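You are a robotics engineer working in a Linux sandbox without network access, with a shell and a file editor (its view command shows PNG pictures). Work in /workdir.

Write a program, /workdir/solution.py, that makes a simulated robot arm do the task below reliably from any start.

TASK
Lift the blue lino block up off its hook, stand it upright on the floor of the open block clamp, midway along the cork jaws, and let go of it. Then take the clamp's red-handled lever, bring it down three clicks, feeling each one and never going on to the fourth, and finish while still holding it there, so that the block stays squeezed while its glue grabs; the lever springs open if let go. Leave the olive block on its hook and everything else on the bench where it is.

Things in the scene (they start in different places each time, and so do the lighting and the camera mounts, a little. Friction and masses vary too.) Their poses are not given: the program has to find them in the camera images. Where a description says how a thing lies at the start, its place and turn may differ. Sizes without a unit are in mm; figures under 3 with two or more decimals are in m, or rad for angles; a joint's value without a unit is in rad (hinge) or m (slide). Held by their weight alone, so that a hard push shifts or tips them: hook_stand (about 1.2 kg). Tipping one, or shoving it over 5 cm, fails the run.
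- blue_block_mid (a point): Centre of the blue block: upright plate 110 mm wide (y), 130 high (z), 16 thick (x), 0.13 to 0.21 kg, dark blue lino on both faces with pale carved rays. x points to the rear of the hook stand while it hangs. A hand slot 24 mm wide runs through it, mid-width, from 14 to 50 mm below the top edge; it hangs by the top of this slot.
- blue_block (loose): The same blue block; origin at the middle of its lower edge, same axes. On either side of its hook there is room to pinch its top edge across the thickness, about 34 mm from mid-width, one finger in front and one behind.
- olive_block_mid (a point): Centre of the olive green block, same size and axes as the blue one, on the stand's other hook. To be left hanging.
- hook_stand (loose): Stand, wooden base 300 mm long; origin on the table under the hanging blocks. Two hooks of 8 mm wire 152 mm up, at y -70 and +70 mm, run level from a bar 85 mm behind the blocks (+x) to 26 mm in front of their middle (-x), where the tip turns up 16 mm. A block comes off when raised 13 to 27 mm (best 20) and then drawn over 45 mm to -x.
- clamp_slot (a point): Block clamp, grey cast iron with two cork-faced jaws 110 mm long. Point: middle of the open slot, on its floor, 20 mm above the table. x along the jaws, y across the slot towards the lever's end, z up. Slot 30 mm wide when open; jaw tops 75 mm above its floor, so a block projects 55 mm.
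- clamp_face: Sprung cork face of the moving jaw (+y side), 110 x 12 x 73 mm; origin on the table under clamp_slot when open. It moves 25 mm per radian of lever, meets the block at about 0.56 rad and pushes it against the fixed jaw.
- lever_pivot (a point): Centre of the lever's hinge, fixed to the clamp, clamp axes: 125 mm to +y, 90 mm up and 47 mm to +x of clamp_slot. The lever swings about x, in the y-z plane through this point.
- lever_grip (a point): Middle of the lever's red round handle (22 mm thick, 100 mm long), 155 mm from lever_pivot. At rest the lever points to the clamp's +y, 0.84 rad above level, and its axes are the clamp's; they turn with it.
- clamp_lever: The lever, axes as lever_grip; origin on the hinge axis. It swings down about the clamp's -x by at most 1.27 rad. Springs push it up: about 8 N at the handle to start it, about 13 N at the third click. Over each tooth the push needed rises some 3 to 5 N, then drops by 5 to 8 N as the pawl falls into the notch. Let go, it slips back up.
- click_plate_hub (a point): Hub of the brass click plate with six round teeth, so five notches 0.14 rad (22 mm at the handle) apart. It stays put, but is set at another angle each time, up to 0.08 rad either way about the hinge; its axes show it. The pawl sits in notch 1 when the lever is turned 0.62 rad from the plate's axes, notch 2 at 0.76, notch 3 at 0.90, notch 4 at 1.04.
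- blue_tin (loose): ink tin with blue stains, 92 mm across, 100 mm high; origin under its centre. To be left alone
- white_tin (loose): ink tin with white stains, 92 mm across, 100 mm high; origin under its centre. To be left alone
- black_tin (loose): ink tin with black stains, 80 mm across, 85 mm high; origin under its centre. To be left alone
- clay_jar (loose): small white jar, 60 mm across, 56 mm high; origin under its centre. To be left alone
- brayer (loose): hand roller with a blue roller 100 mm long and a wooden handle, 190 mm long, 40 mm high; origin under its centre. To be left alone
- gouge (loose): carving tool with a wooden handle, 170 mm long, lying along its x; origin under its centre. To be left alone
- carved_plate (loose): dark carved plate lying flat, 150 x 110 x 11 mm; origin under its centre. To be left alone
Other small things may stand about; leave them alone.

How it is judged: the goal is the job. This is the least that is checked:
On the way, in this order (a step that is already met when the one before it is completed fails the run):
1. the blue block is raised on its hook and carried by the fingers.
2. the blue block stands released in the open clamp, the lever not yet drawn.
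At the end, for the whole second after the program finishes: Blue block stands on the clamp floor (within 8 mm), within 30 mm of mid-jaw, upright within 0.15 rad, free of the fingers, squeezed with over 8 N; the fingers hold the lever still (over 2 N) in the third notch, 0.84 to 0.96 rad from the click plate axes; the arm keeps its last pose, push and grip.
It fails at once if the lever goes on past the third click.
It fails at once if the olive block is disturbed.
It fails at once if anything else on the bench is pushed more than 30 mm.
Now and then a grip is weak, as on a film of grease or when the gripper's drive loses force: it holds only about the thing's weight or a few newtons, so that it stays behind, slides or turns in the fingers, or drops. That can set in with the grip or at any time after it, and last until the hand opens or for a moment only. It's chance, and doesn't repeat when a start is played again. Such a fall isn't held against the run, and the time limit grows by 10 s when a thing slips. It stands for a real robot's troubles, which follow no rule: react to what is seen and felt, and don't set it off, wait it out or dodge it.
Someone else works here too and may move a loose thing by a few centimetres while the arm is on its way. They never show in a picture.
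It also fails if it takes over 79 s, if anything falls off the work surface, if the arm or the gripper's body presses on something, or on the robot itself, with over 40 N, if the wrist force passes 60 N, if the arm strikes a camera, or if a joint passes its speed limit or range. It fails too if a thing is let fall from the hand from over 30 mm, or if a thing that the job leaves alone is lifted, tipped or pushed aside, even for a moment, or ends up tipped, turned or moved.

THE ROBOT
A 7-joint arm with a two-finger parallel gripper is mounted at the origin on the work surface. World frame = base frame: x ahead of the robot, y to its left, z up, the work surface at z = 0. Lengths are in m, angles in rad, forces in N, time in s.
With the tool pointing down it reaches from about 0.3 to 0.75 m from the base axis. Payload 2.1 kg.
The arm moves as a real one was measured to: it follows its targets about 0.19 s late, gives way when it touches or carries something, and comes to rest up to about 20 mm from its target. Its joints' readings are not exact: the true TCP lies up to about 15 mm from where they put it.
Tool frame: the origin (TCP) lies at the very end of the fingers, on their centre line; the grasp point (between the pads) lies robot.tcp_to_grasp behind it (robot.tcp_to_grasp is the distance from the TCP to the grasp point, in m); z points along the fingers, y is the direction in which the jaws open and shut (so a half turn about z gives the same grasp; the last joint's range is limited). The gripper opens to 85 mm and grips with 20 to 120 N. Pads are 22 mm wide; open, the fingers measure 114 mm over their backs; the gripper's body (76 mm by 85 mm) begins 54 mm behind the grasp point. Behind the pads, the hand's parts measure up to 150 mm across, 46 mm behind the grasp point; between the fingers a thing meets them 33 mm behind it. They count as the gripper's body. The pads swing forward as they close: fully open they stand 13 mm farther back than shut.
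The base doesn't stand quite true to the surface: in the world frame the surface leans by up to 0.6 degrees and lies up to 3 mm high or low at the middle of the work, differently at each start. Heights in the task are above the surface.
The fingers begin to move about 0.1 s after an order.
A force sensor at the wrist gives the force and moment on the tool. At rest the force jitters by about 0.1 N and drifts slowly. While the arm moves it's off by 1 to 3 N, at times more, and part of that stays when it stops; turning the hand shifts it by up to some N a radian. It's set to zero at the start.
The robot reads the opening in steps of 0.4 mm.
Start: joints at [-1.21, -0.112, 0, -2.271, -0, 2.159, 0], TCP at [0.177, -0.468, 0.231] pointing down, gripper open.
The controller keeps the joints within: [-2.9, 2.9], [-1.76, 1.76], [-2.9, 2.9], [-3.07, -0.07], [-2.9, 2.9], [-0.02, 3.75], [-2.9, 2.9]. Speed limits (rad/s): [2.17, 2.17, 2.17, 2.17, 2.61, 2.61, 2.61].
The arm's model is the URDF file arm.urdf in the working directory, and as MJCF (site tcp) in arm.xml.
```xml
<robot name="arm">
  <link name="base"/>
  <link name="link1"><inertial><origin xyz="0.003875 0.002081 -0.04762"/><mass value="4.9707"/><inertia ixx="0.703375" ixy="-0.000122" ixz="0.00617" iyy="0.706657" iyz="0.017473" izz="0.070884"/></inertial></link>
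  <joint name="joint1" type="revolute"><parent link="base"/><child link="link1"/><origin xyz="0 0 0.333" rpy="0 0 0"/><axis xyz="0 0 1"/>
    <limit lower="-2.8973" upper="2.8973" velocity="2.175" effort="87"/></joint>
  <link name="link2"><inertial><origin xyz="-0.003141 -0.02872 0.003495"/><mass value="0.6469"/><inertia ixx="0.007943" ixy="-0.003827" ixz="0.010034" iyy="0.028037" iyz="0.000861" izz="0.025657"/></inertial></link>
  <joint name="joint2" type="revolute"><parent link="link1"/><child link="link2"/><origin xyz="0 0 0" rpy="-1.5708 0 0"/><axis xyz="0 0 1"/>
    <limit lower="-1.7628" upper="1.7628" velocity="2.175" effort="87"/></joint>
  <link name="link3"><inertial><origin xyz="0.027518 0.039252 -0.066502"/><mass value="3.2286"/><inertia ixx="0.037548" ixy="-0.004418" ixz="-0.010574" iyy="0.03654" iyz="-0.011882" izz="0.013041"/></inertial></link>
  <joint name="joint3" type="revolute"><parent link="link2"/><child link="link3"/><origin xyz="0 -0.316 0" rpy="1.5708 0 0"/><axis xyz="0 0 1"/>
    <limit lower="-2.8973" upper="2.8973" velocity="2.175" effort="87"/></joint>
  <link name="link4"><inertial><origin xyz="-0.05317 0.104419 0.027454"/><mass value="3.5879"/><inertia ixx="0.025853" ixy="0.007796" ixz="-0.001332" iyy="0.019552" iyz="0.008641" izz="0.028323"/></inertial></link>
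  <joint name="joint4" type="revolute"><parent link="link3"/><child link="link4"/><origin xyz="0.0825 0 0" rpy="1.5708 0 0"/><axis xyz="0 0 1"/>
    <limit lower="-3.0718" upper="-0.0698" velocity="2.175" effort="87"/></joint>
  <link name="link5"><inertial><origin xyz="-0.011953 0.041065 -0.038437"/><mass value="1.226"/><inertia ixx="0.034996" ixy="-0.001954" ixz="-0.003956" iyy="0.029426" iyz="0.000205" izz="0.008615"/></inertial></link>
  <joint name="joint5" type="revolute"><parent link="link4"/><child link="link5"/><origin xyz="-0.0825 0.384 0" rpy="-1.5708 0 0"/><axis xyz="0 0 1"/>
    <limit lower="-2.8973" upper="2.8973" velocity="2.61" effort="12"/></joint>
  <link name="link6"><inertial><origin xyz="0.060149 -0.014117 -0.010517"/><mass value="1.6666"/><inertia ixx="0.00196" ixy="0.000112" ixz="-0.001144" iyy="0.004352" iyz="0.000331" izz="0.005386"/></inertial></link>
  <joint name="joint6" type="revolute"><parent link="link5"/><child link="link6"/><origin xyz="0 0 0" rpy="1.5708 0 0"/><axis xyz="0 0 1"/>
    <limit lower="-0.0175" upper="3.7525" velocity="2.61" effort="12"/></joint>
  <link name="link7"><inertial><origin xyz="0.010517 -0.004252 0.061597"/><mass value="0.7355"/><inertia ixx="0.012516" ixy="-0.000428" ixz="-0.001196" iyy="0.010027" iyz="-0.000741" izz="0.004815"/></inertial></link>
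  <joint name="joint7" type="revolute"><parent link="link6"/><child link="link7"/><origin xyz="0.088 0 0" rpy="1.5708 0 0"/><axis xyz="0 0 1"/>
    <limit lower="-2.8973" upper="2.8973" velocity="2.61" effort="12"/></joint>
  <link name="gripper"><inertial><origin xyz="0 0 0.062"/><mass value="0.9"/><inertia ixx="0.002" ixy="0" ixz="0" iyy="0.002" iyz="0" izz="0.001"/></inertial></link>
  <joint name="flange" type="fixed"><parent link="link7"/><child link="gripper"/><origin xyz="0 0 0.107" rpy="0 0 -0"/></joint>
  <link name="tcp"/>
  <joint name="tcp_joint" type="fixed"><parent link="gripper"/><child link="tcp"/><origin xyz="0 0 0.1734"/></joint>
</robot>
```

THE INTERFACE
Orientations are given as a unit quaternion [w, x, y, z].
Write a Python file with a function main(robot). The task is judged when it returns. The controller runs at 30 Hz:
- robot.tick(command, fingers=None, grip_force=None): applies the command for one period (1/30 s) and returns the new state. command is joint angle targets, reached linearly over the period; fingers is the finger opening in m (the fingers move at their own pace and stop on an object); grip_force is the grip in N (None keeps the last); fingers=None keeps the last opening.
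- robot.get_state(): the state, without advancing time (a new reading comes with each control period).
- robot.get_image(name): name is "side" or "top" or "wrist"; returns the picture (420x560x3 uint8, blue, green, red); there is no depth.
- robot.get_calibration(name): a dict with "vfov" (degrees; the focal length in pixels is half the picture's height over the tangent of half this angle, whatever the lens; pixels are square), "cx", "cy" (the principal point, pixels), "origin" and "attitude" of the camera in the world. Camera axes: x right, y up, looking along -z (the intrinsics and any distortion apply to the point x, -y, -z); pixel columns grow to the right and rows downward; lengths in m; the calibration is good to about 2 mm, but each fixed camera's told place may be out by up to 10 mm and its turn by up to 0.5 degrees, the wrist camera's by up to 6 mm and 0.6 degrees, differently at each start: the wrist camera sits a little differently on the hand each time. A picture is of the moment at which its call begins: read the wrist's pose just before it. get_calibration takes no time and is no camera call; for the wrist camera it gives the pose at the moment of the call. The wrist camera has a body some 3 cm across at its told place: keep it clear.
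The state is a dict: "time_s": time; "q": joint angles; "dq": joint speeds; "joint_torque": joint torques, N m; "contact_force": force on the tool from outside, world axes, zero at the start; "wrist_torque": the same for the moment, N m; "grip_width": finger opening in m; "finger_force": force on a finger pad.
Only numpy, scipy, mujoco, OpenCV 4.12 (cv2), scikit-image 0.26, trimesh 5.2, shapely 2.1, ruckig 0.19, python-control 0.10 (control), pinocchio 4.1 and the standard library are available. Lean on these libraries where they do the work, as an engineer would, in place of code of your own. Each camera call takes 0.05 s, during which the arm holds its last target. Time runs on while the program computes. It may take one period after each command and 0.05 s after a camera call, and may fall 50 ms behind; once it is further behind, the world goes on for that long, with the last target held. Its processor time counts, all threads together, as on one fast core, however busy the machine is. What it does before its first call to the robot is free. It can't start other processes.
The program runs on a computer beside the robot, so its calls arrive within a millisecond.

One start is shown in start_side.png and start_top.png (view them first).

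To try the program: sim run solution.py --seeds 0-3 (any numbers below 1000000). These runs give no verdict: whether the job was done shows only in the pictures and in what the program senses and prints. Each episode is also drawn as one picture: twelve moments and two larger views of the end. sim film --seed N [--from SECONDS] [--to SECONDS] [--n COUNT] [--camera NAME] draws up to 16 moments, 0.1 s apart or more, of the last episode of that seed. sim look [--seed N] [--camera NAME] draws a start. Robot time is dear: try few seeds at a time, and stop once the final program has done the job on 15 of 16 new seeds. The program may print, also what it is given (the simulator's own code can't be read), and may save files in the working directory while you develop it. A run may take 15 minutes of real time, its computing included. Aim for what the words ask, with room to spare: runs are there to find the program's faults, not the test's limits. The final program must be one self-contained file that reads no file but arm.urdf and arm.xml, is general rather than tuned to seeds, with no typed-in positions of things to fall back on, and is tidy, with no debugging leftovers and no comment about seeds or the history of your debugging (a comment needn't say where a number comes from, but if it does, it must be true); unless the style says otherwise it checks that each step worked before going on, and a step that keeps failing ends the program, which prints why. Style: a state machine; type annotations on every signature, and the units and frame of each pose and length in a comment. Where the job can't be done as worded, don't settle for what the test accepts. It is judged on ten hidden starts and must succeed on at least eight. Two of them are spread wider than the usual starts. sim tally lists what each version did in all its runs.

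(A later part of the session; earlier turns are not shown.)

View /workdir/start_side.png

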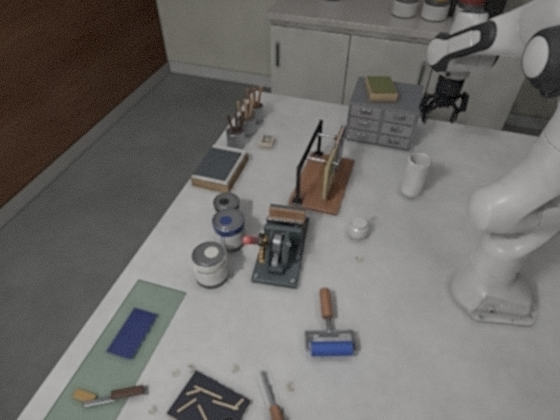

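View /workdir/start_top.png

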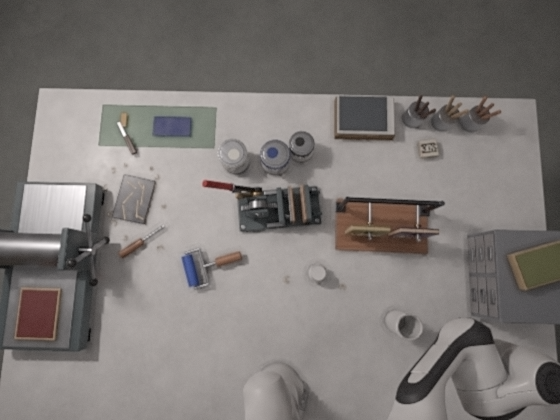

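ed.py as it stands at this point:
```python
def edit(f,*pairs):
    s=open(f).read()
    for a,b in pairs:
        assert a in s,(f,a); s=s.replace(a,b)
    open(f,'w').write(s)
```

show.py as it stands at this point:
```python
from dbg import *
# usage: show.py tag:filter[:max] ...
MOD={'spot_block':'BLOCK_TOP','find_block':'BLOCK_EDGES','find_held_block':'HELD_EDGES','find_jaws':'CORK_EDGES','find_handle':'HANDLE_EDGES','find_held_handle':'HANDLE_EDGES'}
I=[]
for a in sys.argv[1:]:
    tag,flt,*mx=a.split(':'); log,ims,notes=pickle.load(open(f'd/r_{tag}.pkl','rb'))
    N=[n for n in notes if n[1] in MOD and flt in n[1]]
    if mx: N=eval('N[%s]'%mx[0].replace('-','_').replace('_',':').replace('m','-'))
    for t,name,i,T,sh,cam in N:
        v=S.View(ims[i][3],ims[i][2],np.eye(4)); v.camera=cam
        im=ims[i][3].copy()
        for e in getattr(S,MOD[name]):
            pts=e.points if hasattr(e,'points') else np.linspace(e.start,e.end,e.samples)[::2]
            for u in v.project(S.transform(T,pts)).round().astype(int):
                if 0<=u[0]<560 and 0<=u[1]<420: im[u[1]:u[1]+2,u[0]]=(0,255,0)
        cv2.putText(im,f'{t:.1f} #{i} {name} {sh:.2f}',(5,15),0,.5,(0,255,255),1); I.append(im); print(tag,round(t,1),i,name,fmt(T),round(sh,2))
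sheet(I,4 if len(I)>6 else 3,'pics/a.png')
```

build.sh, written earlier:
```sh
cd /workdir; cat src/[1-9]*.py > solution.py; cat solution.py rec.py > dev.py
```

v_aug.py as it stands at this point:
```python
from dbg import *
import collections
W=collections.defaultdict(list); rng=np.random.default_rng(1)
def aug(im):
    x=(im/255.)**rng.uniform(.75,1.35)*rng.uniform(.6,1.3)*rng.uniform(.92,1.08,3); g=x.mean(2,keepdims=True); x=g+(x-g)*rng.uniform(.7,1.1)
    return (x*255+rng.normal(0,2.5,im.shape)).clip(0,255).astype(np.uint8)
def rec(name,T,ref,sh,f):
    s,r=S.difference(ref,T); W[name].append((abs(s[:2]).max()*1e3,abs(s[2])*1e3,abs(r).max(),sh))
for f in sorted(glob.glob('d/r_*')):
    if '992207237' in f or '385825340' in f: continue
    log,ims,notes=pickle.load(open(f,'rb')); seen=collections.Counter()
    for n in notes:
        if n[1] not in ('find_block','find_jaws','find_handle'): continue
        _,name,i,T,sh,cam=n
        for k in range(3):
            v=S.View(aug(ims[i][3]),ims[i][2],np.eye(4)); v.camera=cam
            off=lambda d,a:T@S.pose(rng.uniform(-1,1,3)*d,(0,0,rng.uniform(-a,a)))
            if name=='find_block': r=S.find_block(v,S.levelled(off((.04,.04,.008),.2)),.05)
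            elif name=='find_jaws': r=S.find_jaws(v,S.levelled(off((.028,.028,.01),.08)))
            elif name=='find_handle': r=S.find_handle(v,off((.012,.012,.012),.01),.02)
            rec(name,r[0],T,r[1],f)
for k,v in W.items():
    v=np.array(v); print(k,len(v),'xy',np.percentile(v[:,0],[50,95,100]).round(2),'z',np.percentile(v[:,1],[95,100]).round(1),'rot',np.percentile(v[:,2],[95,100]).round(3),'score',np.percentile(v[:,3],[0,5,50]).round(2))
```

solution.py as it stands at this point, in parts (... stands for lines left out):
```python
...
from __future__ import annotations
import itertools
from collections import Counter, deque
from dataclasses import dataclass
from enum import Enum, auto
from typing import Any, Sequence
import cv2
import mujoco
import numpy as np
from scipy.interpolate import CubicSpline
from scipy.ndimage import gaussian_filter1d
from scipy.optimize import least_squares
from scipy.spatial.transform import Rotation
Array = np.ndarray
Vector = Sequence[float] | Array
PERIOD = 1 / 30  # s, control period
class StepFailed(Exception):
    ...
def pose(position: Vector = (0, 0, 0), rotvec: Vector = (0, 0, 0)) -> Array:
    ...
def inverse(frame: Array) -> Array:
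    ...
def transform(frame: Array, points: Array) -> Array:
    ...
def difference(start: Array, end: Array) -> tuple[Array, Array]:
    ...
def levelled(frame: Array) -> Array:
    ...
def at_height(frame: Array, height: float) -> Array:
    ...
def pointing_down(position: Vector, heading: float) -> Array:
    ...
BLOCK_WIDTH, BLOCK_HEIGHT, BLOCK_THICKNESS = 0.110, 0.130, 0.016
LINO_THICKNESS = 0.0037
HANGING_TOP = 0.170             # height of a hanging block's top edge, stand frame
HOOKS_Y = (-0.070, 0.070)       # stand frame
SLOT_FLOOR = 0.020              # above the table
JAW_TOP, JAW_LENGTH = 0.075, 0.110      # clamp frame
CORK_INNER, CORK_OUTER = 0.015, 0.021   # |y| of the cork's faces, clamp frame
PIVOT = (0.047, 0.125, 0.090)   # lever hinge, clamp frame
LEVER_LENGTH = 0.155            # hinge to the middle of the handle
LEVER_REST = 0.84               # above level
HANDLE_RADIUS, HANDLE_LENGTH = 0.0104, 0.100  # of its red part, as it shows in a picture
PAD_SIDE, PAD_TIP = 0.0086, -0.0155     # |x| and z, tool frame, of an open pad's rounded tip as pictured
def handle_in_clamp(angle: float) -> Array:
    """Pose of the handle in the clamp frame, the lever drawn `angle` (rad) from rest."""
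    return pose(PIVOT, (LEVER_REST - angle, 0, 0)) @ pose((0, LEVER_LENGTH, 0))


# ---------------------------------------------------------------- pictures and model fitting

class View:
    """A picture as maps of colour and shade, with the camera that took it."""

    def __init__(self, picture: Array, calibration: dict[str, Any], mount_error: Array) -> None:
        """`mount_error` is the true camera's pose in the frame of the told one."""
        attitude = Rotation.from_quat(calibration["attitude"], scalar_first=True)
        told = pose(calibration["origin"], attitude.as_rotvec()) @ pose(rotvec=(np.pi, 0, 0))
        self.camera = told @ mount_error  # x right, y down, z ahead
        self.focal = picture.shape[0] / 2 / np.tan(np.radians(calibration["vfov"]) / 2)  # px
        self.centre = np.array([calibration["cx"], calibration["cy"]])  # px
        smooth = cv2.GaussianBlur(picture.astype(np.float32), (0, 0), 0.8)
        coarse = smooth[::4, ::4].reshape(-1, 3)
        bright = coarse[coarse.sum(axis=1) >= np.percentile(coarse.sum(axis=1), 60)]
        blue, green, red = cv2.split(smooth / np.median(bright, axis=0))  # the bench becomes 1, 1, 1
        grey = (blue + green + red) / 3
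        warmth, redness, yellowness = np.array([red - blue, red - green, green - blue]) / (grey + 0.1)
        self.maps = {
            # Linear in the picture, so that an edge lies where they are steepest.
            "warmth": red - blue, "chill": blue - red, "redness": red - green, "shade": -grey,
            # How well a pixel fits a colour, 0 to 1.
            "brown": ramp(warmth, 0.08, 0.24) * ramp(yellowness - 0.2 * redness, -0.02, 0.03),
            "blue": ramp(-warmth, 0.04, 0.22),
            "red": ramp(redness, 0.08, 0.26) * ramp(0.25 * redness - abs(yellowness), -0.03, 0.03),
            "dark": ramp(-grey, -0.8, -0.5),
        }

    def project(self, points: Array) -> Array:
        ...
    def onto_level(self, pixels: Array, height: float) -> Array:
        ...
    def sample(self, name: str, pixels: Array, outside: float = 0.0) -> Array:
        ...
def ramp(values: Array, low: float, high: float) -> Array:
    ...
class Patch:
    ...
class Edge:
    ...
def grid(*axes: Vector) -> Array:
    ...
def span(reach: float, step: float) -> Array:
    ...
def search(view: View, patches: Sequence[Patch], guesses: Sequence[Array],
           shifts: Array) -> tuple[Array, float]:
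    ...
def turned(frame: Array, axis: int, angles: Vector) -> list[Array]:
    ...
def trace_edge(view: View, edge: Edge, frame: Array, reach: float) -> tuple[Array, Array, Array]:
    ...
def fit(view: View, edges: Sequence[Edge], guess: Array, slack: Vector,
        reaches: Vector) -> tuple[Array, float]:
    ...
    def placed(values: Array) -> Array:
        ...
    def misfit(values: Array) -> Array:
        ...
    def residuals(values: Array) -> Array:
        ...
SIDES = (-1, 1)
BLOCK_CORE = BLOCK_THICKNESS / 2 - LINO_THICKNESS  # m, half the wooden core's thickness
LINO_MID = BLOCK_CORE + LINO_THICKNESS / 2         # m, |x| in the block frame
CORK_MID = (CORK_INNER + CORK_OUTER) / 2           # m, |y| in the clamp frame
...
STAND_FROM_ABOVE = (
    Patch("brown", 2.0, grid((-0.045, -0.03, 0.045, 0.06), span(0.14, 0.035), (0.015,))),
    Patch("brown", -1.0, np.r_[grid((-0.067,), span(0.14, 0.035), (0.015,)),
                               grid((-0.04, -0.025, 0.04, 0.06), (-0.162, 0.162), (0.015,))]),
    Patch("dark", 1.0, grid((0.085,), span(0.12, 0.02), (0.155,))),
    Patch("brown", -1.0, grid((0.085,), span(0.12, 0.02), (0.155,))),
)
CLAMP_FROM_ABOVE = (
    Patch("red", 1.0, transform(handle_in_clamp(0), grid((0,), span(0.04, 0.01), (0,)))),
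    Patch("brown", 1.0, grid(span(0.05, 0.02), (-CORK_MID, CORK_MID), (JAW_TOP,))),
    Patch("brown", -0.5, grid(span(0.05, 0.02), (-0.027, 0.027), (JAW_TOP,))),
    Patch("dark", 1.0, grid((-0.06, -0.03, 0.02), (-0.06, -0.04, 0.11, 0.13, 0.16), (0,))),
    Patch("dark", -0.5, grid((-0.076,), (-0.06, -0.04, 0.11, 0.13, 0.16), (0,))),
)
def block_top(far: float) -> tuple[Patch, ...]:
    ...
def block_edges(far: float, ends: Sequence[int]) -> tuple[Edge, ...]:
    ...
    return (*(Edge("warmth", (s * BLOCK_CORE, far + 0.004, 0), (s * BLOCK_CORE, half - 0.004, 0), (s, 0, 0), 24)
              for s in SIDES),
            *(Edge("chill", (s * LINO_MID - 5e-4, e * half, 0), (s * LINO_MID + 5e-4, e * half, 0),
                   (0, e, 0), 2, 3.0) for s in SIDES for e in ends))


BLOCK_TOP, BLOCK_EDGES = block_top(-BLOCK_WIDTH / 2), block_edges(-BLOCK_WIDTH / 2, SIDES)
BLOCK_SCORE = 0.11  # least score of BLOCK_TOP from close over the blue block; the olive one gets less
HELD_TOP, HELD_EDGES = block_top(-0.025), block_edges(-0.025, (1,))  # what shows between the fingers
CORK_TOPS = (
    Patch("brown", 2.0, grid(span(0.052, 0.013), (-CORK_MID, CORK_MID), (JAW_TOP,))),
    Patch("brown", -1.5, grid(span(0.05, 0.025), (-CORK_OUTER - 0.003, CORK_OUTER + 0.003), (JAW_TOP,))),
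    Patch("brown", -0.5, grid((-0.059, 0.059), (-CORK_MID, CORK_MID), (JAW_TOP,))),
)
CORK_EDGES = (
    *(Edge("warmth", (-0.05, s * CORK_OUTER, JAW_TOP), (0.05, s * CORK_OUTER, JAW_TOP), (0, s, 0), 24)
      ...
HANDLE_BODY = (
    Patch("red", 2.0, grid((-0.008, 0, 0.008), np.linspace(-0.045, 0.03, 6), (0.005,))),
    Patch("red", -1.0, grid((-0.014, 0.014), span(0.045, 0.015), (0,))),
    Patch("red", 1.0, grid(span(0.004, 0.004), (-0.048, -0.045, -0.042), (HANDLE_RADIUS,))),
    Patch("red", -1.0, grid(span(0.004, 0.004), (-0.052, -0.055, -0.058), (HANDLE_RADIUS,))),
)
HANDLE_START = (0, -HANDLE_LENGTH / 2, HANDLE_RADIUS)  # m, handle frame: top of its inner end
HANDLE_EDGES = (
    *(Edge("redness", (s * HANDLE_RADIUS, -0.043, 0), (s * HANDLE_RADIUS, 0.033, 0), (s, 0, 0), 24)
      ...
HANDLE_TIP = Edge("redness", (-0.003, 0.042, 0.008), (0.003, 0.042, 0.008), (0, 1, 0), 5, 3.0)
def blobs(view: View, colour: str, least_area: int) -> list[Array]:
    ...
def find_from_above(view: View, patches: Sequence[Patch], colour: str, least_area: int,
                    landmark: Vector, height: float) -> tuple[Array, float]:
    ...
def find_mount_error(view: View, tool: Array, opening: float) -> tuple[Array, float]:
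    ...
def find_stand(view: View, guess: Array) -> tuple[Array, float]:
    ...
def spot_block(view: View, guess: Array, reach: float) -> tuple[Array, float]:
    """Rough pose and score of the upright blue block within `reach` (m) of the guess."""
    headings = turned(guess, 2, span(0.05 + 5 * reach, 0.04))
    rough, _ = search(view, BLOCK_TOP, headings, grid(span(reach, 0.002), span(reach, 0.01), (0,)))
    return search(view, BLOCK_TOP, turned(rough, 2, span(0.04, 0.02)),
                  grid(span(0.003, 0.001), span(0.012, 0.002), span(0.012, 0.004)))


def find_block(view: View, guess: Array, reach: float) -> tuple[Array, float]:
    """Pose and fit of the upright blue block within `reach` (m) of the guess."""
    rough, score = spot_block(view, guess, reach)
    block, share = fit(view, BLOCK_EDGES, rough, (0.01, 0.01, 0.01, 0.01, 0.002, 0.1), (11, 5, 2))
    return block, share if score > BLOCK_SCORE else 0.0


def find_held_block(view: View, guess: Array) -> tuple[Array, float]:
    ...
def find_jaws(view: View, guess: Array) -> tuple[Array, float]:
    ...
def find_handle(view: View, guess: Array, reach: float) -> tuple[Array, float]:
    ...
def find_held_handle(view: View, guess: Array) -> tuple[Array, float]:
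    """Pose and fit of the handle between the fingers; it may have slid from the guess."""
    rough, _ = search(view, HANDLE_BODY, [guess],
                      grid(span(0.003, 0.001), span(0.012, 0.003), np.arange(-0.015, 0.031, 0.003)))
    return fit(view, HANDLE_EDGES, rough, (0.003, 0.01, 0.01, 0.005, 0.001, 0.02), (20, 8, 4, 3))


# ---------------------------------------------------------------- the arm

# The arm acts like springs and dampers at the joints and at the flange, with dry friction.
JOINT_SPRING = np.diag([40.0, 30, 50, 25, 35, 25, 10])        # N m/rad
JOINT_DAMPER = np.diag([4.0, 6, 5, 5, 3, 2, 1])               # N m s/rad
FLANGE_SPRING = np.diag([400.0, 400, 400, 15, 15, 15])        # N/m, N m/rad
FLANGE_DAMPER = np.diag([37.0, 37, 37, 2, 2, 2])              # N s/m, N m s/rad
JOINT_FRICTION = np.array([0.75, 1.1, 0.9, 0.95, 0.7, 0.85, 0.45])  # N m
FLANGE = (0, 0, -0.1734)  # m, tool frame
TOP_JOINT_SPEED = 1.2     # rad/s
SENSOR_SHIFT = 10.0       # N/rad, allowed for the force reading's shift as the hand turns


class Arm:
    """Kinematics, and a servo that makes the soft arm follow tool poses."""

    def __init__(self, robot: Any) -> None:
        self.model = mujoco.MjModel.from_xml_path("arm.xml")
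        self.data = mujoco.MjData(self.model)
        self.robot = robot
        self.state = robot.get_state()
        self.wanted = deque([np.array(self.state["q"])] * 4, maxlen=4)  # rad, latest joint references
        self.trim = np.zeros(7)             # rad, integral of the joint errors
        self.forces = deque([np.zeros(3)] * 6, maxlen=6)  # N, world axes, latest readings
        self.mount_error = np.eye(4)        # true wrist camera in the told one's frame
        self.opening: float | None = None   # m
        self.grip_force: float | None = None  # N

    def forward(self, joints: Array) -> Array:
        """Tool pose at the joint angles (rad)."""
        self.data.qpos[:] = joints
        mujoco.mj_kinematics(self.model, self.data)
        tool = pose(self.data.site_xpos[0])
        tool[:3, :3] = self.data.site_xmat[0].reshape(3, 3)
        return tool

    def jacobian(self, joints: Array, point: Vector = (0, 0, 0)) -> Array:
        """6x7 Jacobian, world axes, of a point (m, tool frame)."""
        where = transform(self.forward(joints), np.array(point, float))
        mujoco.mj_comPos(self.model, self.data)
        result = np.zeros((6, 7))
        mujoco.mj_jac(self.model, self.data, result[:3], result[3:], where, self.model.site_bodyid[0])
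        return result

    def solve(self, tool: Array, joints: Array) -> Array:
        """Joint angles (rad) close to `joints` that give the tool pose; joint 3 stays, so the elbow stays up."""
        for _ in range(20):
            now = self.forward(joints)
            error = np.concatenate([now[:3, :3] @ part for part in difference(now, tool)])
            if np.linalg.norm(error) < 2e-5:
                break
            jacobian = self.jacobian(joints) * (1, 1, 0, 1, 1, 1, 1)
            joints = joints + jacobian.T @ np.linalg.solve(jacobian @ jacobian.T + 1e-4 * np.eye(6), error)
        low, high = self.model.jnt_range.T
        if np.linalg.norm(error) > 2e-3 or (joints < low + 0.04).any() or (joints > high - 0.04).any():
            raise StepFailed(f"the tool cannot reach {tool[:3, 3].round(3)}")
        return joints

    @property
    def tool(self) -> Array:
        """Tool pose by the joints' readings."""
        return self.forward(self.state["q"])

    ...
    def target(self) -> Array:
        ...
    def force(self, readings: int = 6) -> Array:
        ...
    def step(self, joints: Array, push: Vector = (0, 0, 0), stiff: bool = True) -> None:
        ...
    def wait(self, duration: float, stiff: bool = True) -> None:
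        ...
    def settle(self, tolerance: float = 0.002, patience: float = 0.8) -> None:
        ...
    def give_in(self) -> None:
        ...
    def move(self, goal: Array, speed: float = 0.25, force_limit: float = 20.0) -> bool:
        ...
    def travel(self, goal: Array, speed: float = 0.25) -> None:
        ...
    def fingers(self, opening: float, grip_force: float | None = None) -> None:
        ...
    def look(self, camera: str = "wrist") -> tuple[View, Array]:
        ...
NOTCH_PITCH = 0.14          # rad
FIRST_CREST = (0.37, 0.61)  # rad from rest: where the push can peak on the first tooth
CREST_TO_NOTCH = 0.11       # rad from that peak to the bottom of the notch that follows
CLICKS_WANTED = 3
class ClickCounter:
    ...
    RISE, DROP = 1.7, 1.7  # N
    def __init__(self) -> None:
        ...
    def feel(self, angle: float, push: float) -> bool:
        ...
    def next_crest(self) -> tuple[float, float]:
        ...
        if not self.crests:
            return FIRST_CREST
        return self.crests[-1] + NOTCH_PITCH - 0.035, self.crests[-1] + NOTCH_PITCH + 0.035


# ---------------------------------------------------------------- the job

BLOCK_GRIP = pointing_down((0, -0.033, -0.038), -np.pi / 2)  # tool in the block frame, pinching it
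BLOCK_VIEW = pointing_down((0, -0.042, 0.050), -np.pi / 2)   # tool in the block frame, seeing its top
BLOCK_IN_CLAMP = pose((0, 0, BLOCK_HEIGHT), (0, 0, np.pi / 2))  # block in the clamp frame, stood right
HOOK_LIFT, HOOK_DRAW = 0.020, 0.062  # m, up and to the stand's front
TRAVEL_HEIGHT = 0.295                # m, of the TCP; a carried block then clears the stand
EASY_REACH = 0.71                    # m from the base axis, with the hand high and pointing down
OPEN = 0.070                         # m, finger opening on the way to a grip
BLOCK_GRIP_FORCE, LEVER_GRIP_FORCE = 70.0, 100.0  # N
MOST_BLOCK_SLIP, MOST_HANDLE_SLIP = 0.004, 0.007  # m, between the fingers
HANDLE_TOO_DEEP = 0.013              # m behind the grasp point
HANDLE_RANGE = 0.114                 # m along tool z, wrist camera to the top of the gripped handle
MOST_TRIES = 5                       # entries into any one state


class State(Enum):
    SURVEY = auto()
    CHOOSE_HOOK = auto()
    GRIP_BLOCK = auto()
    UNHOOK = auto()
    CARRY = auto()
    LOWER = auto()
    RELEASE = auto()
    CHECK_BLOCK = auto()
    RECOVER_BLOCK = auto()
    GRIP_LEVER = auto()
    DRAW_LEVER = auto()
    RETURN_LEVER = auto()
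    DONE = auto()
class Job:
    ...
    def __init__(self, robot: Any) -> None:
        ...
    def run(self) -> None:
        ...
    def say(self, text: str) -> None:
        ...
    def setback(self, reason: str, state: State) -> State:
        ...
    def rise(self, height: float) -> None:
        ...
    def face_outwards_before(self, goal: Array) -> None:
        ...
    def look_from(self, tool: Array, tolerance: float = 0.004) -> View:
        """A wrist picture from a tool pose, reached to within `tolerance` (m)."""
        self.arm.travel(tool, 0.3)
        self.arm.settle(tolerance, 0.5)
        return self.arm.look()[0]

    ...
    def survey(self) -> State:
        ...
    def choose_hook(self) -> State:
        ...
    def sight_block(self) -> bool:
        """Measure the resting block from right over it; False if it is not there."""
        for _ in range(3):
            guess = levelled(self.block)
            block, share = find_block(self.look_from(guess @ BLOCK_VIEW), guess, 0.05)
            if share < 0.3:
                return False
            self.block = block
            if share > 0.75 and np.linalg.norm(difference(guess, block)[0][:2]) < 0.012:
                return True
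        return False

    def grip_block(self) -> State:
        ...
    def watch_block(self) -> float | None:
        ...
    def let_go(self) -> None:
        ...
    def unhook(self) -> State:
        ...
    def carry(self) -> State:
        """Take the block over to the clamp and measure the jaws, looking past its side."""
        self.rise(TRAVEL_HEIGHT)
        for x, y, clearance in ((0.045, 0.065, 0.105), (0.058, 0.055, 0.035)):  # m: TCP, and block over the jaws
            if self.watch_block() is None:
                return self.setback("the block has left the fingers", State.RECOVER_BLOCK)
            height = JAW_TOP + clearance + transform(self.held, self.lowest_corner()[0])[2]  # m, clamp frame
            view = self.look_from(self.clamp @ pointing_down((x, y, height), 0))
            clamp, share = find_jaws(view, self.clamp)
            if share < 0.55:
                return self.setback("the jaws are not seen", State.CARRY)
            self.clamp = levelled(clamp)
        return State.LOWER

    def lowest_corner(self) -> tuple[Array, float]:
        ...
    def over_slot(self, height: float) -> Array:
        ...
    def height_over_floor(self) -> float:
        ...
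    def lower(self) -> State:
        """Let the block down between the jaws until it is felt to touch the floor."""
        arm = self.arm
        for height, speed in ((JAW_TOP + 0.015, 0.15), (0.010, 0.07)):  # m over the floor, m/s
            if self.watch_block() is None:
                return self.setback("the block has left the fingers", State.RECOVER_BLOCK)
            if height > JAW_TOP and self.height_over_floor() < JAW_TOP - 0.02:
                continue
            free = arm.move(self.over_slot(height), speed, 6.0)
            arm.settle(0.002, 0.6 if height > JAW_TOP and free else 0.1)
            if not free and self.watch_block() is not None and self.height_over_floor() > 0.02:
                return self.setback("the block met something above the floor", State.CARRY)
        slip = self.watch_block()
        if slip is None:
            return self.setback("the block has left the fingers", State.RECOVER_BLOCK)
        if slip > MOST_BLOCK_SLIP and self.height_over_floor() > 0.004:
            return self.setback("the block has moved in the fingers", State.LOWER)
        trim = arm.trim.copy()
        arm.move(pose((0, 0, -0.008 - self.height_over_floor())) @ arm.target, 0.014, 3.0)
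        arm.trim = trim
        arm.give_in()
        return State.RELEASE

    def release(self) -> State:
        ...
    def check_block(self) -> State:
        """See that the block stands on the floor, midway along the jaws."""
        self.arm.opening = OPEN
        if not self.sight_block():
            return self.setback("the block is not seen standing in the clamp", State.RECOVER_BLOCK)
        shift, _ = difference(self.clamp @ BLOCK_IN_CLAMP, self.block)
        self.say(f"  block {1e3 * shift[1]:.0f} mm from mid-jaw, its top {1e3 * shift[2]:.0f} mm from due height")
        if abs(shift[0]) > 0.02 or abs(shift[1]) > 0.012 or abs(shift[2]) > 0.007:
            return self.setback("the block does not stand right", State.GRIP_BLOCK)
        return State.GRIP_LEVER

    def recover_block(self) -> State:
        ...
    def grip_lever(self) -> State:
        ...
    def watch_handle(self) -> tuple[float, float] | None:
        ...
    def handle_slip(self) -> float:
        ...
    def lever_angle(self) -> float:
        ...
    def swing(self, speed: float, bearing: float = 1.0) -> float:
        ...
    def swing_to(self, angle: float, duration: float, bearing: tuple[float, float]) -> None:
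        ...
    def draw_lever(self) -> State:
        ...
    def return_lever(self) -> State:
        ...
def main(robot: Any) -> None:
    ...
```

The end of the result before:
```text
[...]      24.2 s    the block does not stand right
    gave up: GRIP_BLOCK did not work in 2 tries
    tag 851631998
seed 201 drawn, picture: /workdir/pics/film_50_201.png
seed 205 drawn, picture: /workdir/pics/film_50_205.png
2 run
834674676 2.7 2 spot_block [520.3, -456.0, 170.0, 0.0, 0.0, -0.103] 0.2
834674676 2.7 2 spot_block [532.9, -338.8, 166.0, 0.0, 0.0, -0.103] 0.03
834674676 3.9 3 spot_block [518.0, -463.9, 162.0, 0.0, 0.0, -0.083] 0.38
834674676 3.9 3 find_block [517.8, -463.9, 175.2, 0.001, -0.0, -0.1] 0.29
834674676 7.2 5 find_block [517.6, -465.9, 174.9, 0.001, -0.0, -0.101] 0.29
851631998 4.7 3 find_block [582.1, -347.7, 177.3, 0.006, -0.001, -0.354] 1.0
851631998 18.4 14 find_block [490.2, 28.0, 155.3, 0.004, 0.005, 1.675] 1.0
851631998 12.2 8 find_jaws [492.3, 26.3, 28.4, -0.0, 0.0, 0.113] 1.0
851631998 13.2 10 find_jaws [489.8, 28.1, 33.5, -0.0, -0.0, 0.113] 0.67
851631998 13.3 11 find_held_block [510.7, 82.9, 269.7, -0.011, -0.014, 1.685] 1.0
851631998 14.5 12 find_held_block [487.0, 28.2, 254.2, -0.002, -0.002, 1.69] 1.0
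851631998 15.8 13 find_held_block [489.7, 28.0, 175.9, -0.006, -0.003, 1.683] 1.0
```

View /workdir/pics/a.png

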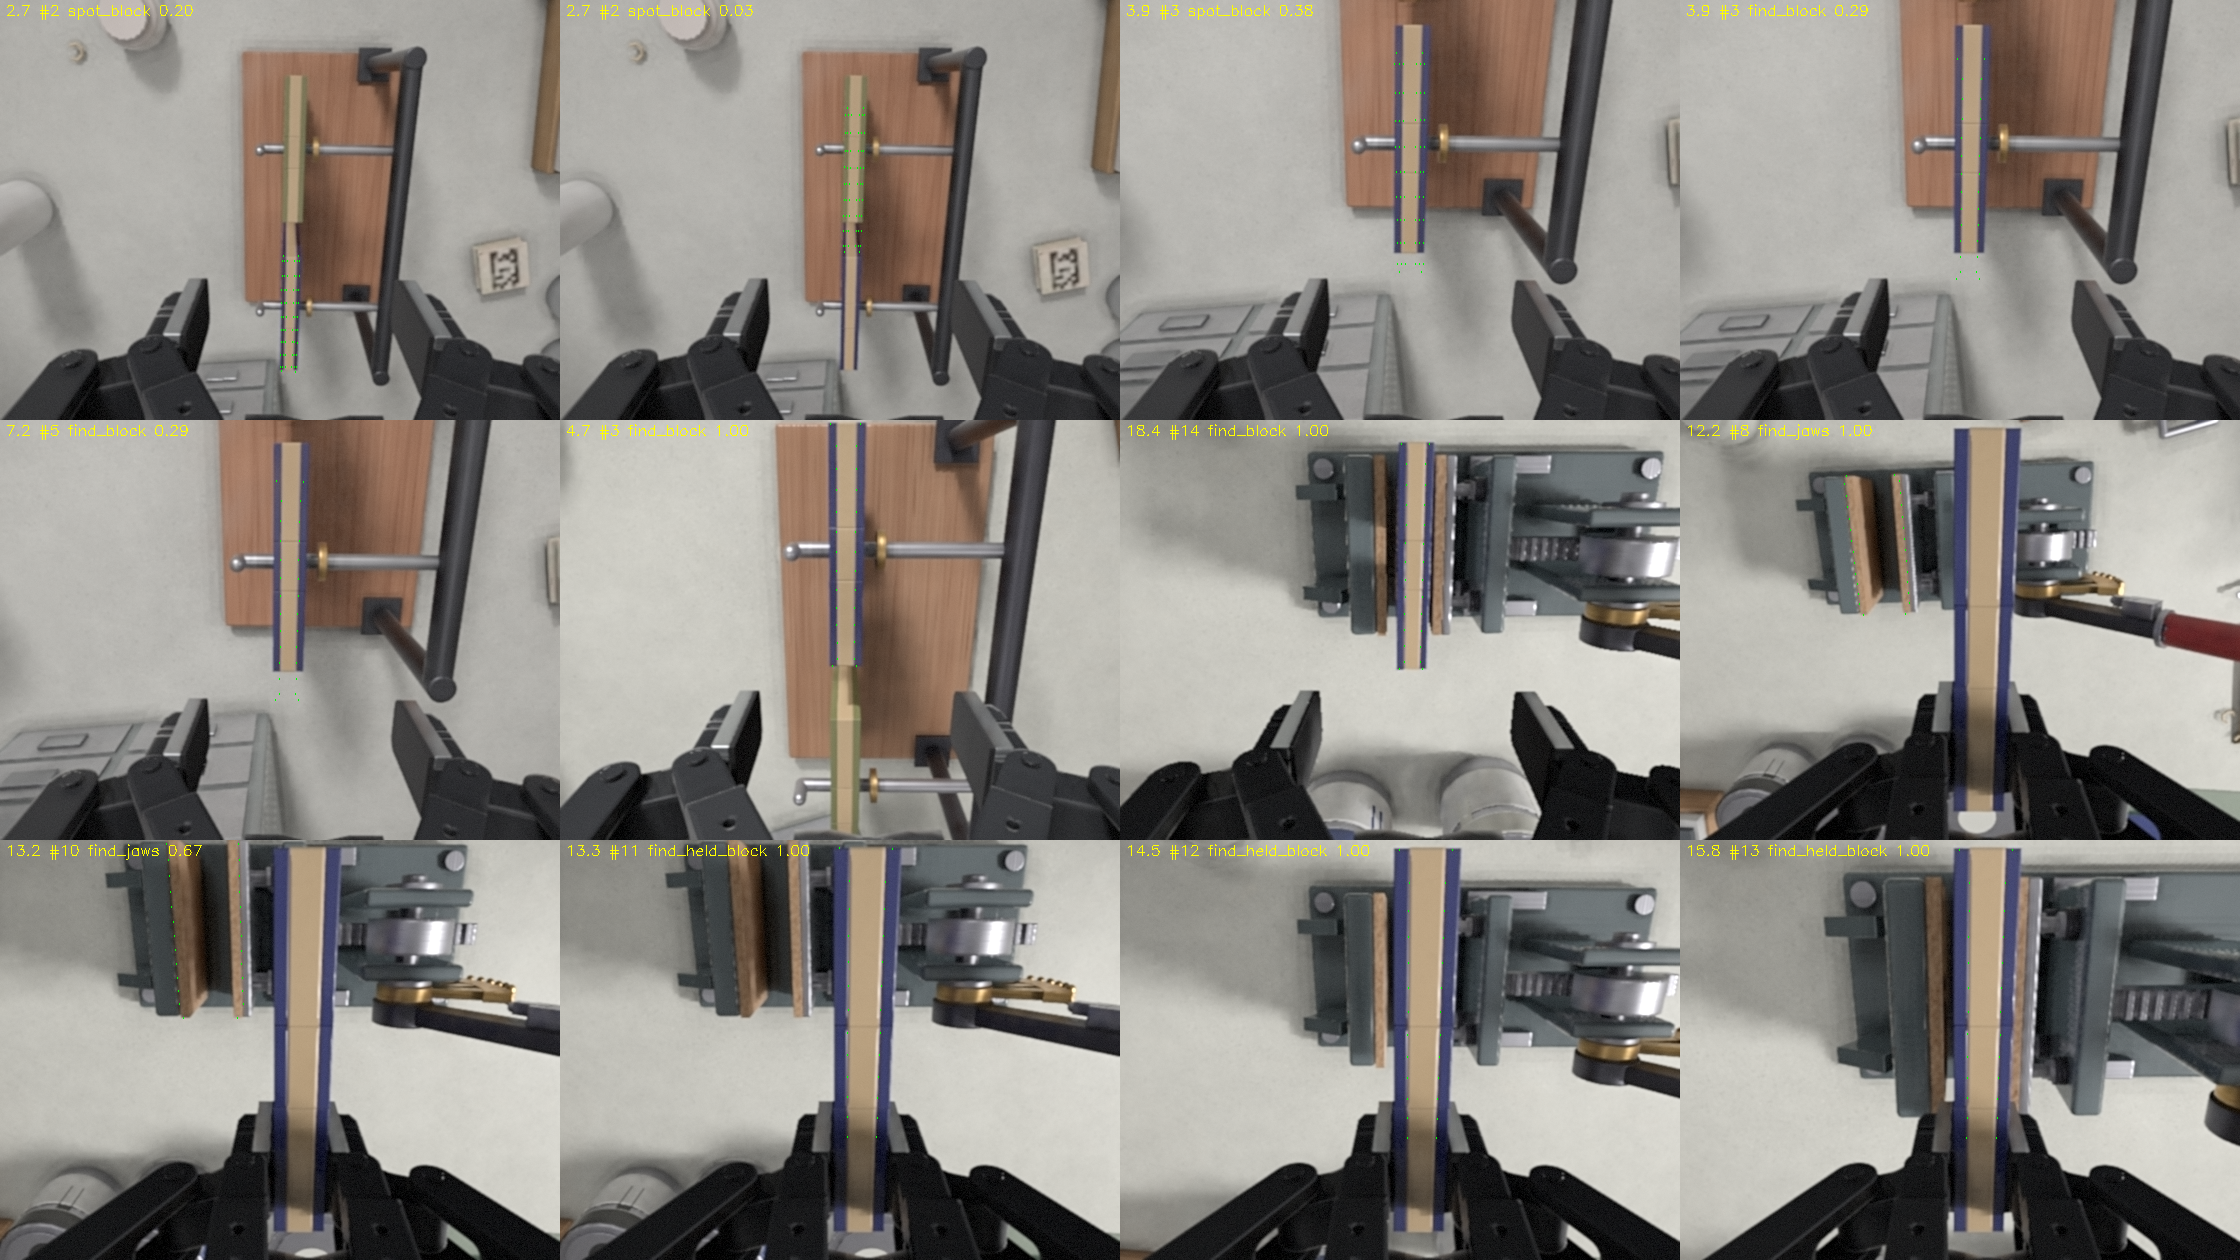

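```bash
cd /workdir; python - <<'E'
from ed import edit
edit('src/2_vision.py',
('''BLOCK_SCORE = 0.11''','''BLOCK_ENDS = (
    Patch("blue", 1.0, grid((-LINO_MID, LINO_MID), (-0.053, -0.05, -0.047, 0.047, 0.05, 0.053), (0,))),
    Patch("blue", -1.0, grid((-LINO_MID, LINO_MID), (-0.063, -0.06, -0.057, 0.057, 0.06, 0.063), (0,))),
)
BLOCK_SCORE = 0.11'''),
('''    block, share = fit(view, BLOCK_EDGES, rough''','''    rough, _ = search(view, BLOCK_ENDS, [rough], grid((0,), span(0.03, 0.0015), span(0.02, 0.004)))
    block, share = fit(view, BLOCK_EDGES, rough'''))
edit('src/3_arm.py',('''    @property
    def tool(self)''','''    @property
    def camera_shift(self) -> Array:
        """How far (m, tool frame) the wrist camera is from its told place."""
        told = told_camera(self.robot.get_calibration("wrist"))
        return self.tool[:3, :3].T @ told[:3, :3] @ self.mount_error[:3, 3]

    @property
    def tool(self)'''))
edit('src/2_vision.py',('''        attitude = Rotation.from_quat(calibration["attitude"], scalar_first=True)
        told = pose(calibration["origin"], attitude.as_rotvec()) @ pose(rotvec=(np.pi, 0, 0))
        self.camera = told @ mount_error  # x right, y down, z ahead
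''','''        self.camera = told_camera(calibration) @ mount_error  # world pose
'''),('''class View:''','''def told_camera(calibration: dict[str, Any]) -> Array:
    """A camera's world pose as its calibration has it, with x right, y down and z ahead."""
    attitude = Rotation.from_quat(calibration["attitude"], scalar_first=True)
    return pose(calibration["origin"], attitude.as_rotvec()) @ pose(rotvec=(np.pi, 0, 0))


class View:'''))
edit('src/4_task.py',('''from a tool pose, reached to within `tolerance` (m)."""
        self.arm.travel(tool, 0.3)''','''from a tool pose, offset for the camera's mount, reached within `tolerance` (m)."""
        self.arm.travel(tool @ pose((-self.arm.camera_shift[0], 0, 0)), 0.3)'''),
("(0, -0.042, 0.050)","(0, -0.040, 0.050)"),("((0.045, 0.065, 0.105), (0.058, 0.055, 0.035))","((0.042, 0.065, 0.105), (0.044, 0.055, 0.035))"),
("            if share < 0.3:\n                return False","            if share < 0.1:\n                return False"),
("or abs(shift[2]) > 0.007:","or not -0.013 < shift[2] < 0.007:"),("-0.008 - self.height_over_floor()","-0.011 - self.height_over_floor()"))
E
sh build.sh; python -m pyflakes solution.py; awk 'length>120{print FNR}' solution.py
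cat >> v_aug.py <<'E'
log,ims,notes=pickle.load(open('d/r_834674676.pkl','rb'))
for n in notes:
    if n[1]=='find_block':
        v=S.View(ims[n[2]][3],ims[n[2]][2],np.eye(4)); v.camera=n[5]; b,sh=S.find_block(v,S.pose((.5203,-.456,.17),(0,0,-.103)),.05); print(fmt(b),sh)
E
sed -i "s/if '992207237' in f or/if '834674676' in f or '992207237' in f or/" v_aug.py; python v_aug.py; sim run dev.py --seeds 201,205 > o.txt; grep -vE ' s  [A-Z_]+$|printed|drawn' o.txt; set -- $(grep tag o.txt | awk '{print $2}'); python show.py $1:jaws $2:jaws $2:find_block
```

View /workdir/pics/a.png

```text
find_block 144 xy [0.1  0.6  5.11] z [1.8 8.7] rot [0.012 0.016] score [0.67 0.76 0.92]
find_jaws 120 xy [0.31 0.77 1.  ] z [2.2 3.7] rot [0.012 0.03 ] score [0.58 0.79 0.96]
find_handle 78 xy [0.25 0.8  1.22] z [3.2 4.7] rot [0.007 0.019] score [0.64 0.73 0.88]
[519.3, -450.1, 172.3, 0.007, 0.0, -0.099] 1.0
[519.2, -450.2, 172.1, 0.006, -0.0, -0.099] 1.0
seed 201: ran (32.26 s, 0.21 s of it while the program computed)
  peaks (forces smoothed over 0.04 s; joint_speed as a share of its limit): {'wrist_N': 15.83, 'joint_speed': 0.46}
     18.0 s    block -4 mm from mid-jaw, its top -0 mm from due height
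     27.1 s    click 1, over the tooth at 0.443 rad
     28.3 s    click 2, over the tooth at 0.575 rad
     29.6 s    click 3, over the tooth at 0.705 rad
     30.9 s    resting -0.005 rad from the notch
     30.9 s  done: holding the lever in its third notch
    tag 943081250
seed 205: ran (32.72 s, 0.28 s of it while the program computed)
  peaks (forces smoothed over 0.04 s; joint_speed as a share of its limit): {'wrist_N': 16.81, 'joint_speed': 0.45}
     17.5 s    block -0 mm from mid-jaw, its top -1 mm from due height
     27.6 s    click 1, over the tooth at 0.545 rad
     28.8 s    click 2, over the tooth at 0.675 rad
     30.0 s    click 3, over the tooth at 0.809 rad
     31.4 s    resting 0.000 rad from the notch
     31.4 s  done: holding the lever in its third notch
    tag 945396587
2 run
943081250 12.4 8 find_jaws [466.2, 26.6, 24.3, -0.0, 0.0, 0.073] 1.0
943081250 13.4 10 find_jaws [465.6, 27.4, 23.3, -0.0, 0.0, 0.08] 0.97
945396587 12.0 8 find_jaws [492.0, 26.5, 29.2, -0.0, 0.0, 0.113] 1.0
945396587 13.0 10 find_jaws [491.8, 27.5, 27.0, -0.0, 0.0, 0.12] 0.95
945396587 4.5 3 find_block [582.4, -347.4, 178.2, 0.006, -0.001, -0.353] 1.0
945396587 17.5 14 find_block [492.0, 28.3, 156.3, 0.005, 0.006, 1.682] 1.0
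```

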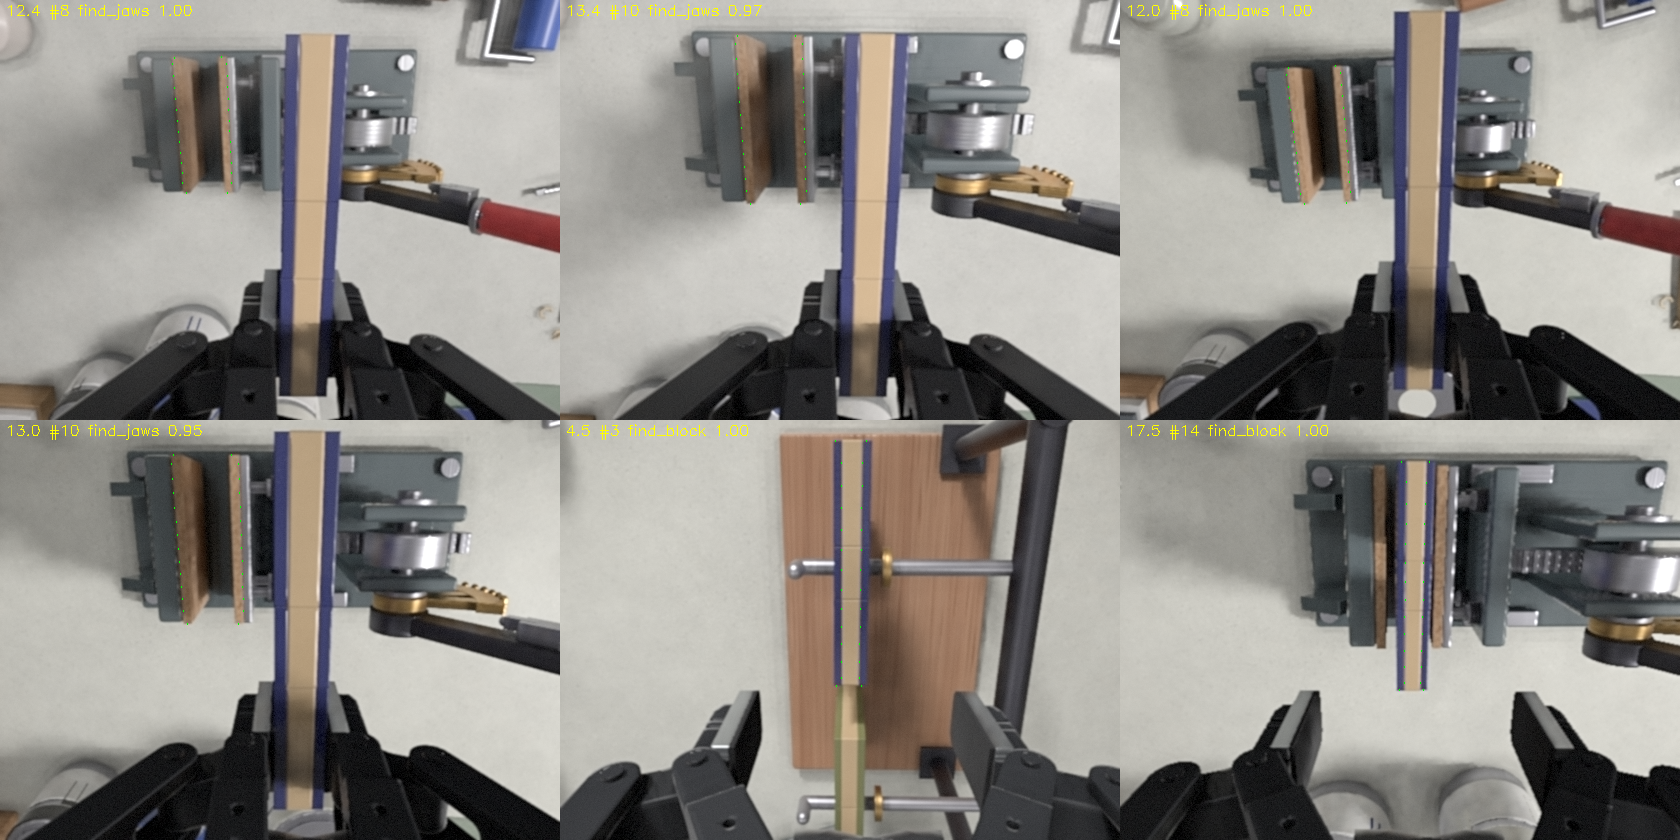

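```bash
cd /workdir; sed -i 's/pointing_down((0, -0.033, -0.038)/pointing_down((0, -0.031, -0.038)/' src/4_task.py; sh build.sh; md5sum solution.py
sim run solution.py --seeds 300-307 > o1.txt; grep -vE ' s  [A-Z_]+$|printed|drawn' o1.txt
```

```text
6379d66696b052a998e7268fbc5b9742  solution.py
seed 300: ran (32.7 s, 0.17 s of it while the program computed)
  peaks (forces smoothed over 0.04 s; joint_speed as a share of its limit): {'wrist_N': 15.29, 'joint_speed': 0.46}
     17.9 s    block -1 mm from mid-jaw, its top 1 mm from due height
     27.5 s    click 1, over the tooth at 0.468 rad
     28.8 s    click 2, over the tooth at 0.605 rad
     30.0 s    click 3, over the tooth at 0.738 rad
     31.4 s    resting 0.001 rad from the notch
     31.4 s  done: holding the lever in its third notch
seed 301: ran (21.29 s, 0.23 s of it while the program computed)
  peaks (forces smoothed over 0.04 s; joint_speed as a share of its limit): {'wrist_N': 2.72, 'joint_speed': 0.45}
      4.9 s    the block is not where it was
      8.6 s    the block is not where it was
     12.3 s    the block is not where it was
     16.2 s    the block is not where it was
     19.9 s    the block is not where it was
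    gave up: CHOOSE_HOOK did not work in 5 tries
seed 302: ran (31.05 s, 0.27 s of it while the program computed)
  peaks (forces smoothed over 0.04 s; joint_speed as a share of its limit): {'wrist_N': 15.5, 'joint_speed': 0.46}
     16.4 s    block -3 mm from mid-jaw, its top -1 mm from due height
     25.8 s    click 1, over the tooth at 0.451 rad
     27.1 s    click 2, over the tooth at 0.586 rad
     28.4 s    click 3, over the tooth at 0.719 rad
     29.7 s    resting -0.004 rad from the notch
     29.7 s  done: holding the lever in its third notch
seed 303: ran (31.83 s, 0.22 s of it while the program computed)
  peaks (forces smoothed over 0.04 s; joint_speed as a share of its limit): {'wrist_N': 15.92, 'joint_speed': 0.46}
     17.1 s    block -5 mm from mid-jaw, its top -1 mm from due height
     26.6 s    click 1, over the tooth at 0.486 rad
     27.9 s    click 2, over the tooth at 0.616 rad
     29.1 s    click 3, over the tooth at 0.749 rad
     30.5 s    resting 0.000 rad from the notch
     30.5 s  done: holding the lever in its third notch
seed 304: ran (30.88 s, 0.17 s of it while the program computed)
  peaks (forces smoothed over 0.04 s; joint_speed as a share of its limit): {'wrist_N': 15.8, 'joint_speed': 0.48}
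     16.0 s    block -0 mm from mid-jaw, its top -1 mm from due height
     25.7 s    click 1, over the tooth at 0.471 rad
     26.9 s    click 2, over the tooth at 0.603 rad
     28.2 s    click 3, over the tooth at 0.734 rad
     29.5 s    resting -0.002 rad from the notch
     29.5 s  done: holding the lever in its third notch
seed 305: ran (31.76 s, 0.21 s of it while the program computed)
  peaks (forces smoothed over 0.04 s; joint_speed as a share of its limit): {'wrist_N': 15.16, 'joint_speed': 0.46}
     17.4 s    block -0 mm from mid-jaw, its top 1 mm from due height
     26.6 s    click 1, over the tooth at 0.429 rad
     27.8 s    click 2, over the tooth at 0.560 rad
     29.1 s    click 3, over the tooth at 0.695 rad
     30.4 s    resting -0.003 rad from the notch
     30.4 s  done: holding the lever in its third notch
seed 306: ran (30.59 s, 0.24 s of it while the program computed)
  peaks (forces smoothed over 0.04 s; joint_speed as a share of its limit): {'wrist_N': 15.87, 'joint_speed': 0.46}
     16.4 s    block -1 mm from mid-jaw, its top 1 mm from due height
     25.5 s    click 1, over the tooth at 0.428 rad
     26.7 s    click 2, over the tooth at 0.559 rad
     27.9 s    click 3, over the tooth at 0.692 rad
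     29.2 s    resting -0.001 rad from the notch
     29.2 s  done: holding the lever in its third notch
seed 307: ran (31.58 s, 0.07 s of it while the program computed)
  peaks (forces smoothed over 0.04 s; joint_speed as a share of its limit): {'wrist_N': 16.91, 'joint_speed': 0.47}
     16.5 s    block -6 mm from mid-jaw, its top -0 mm from due height
     26.4 s    click 1, over the tooth at 0.544 rad
     27.6 s    click 2, over the tooth at 0.680 rad
     28.9 s    click 3, over the tooth at 0.811 rad
     30.2 s    resting -0.003 rad from the notch
     30.2 s  done: holding the lever in its third notch
8 run
```

```bash
cd /workdir; sed 's/^MOST_TRIES = 5/MOST_TRIES = 1/' dev.py > dev_a.py; sim run dev_a.py --seeds 301 > o.txt; set -- $(grep tag o.txt | awk '{print $2}'); echo $1; python show.py $1:spot:0-2 $1:find_block
```

View /workdir/pics/a.png

```text
50672988
50672988 2.9 2 spot_block [594.8, -384.6, 158.0, 0.0, 0.0, 0.282] 0.1
50672988 2.9 2 spot_block [551.0, -237.0, 158.0, 0.0, 0.0, 0.282] 0.03
50672988 4.0 3 find_block [590.8, -370.0, 174.5, 0.001, 0.0, 0.291] 0.67
50672988 4.5 4 find_block [590.7, -369.2, 174.2, 0.002, 0.0, 0.293] 0.67
50672988 4.8 5 find_block [590.7, -369.3, 174.3, 0.002, 0.0, 0.292] 0.67
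```

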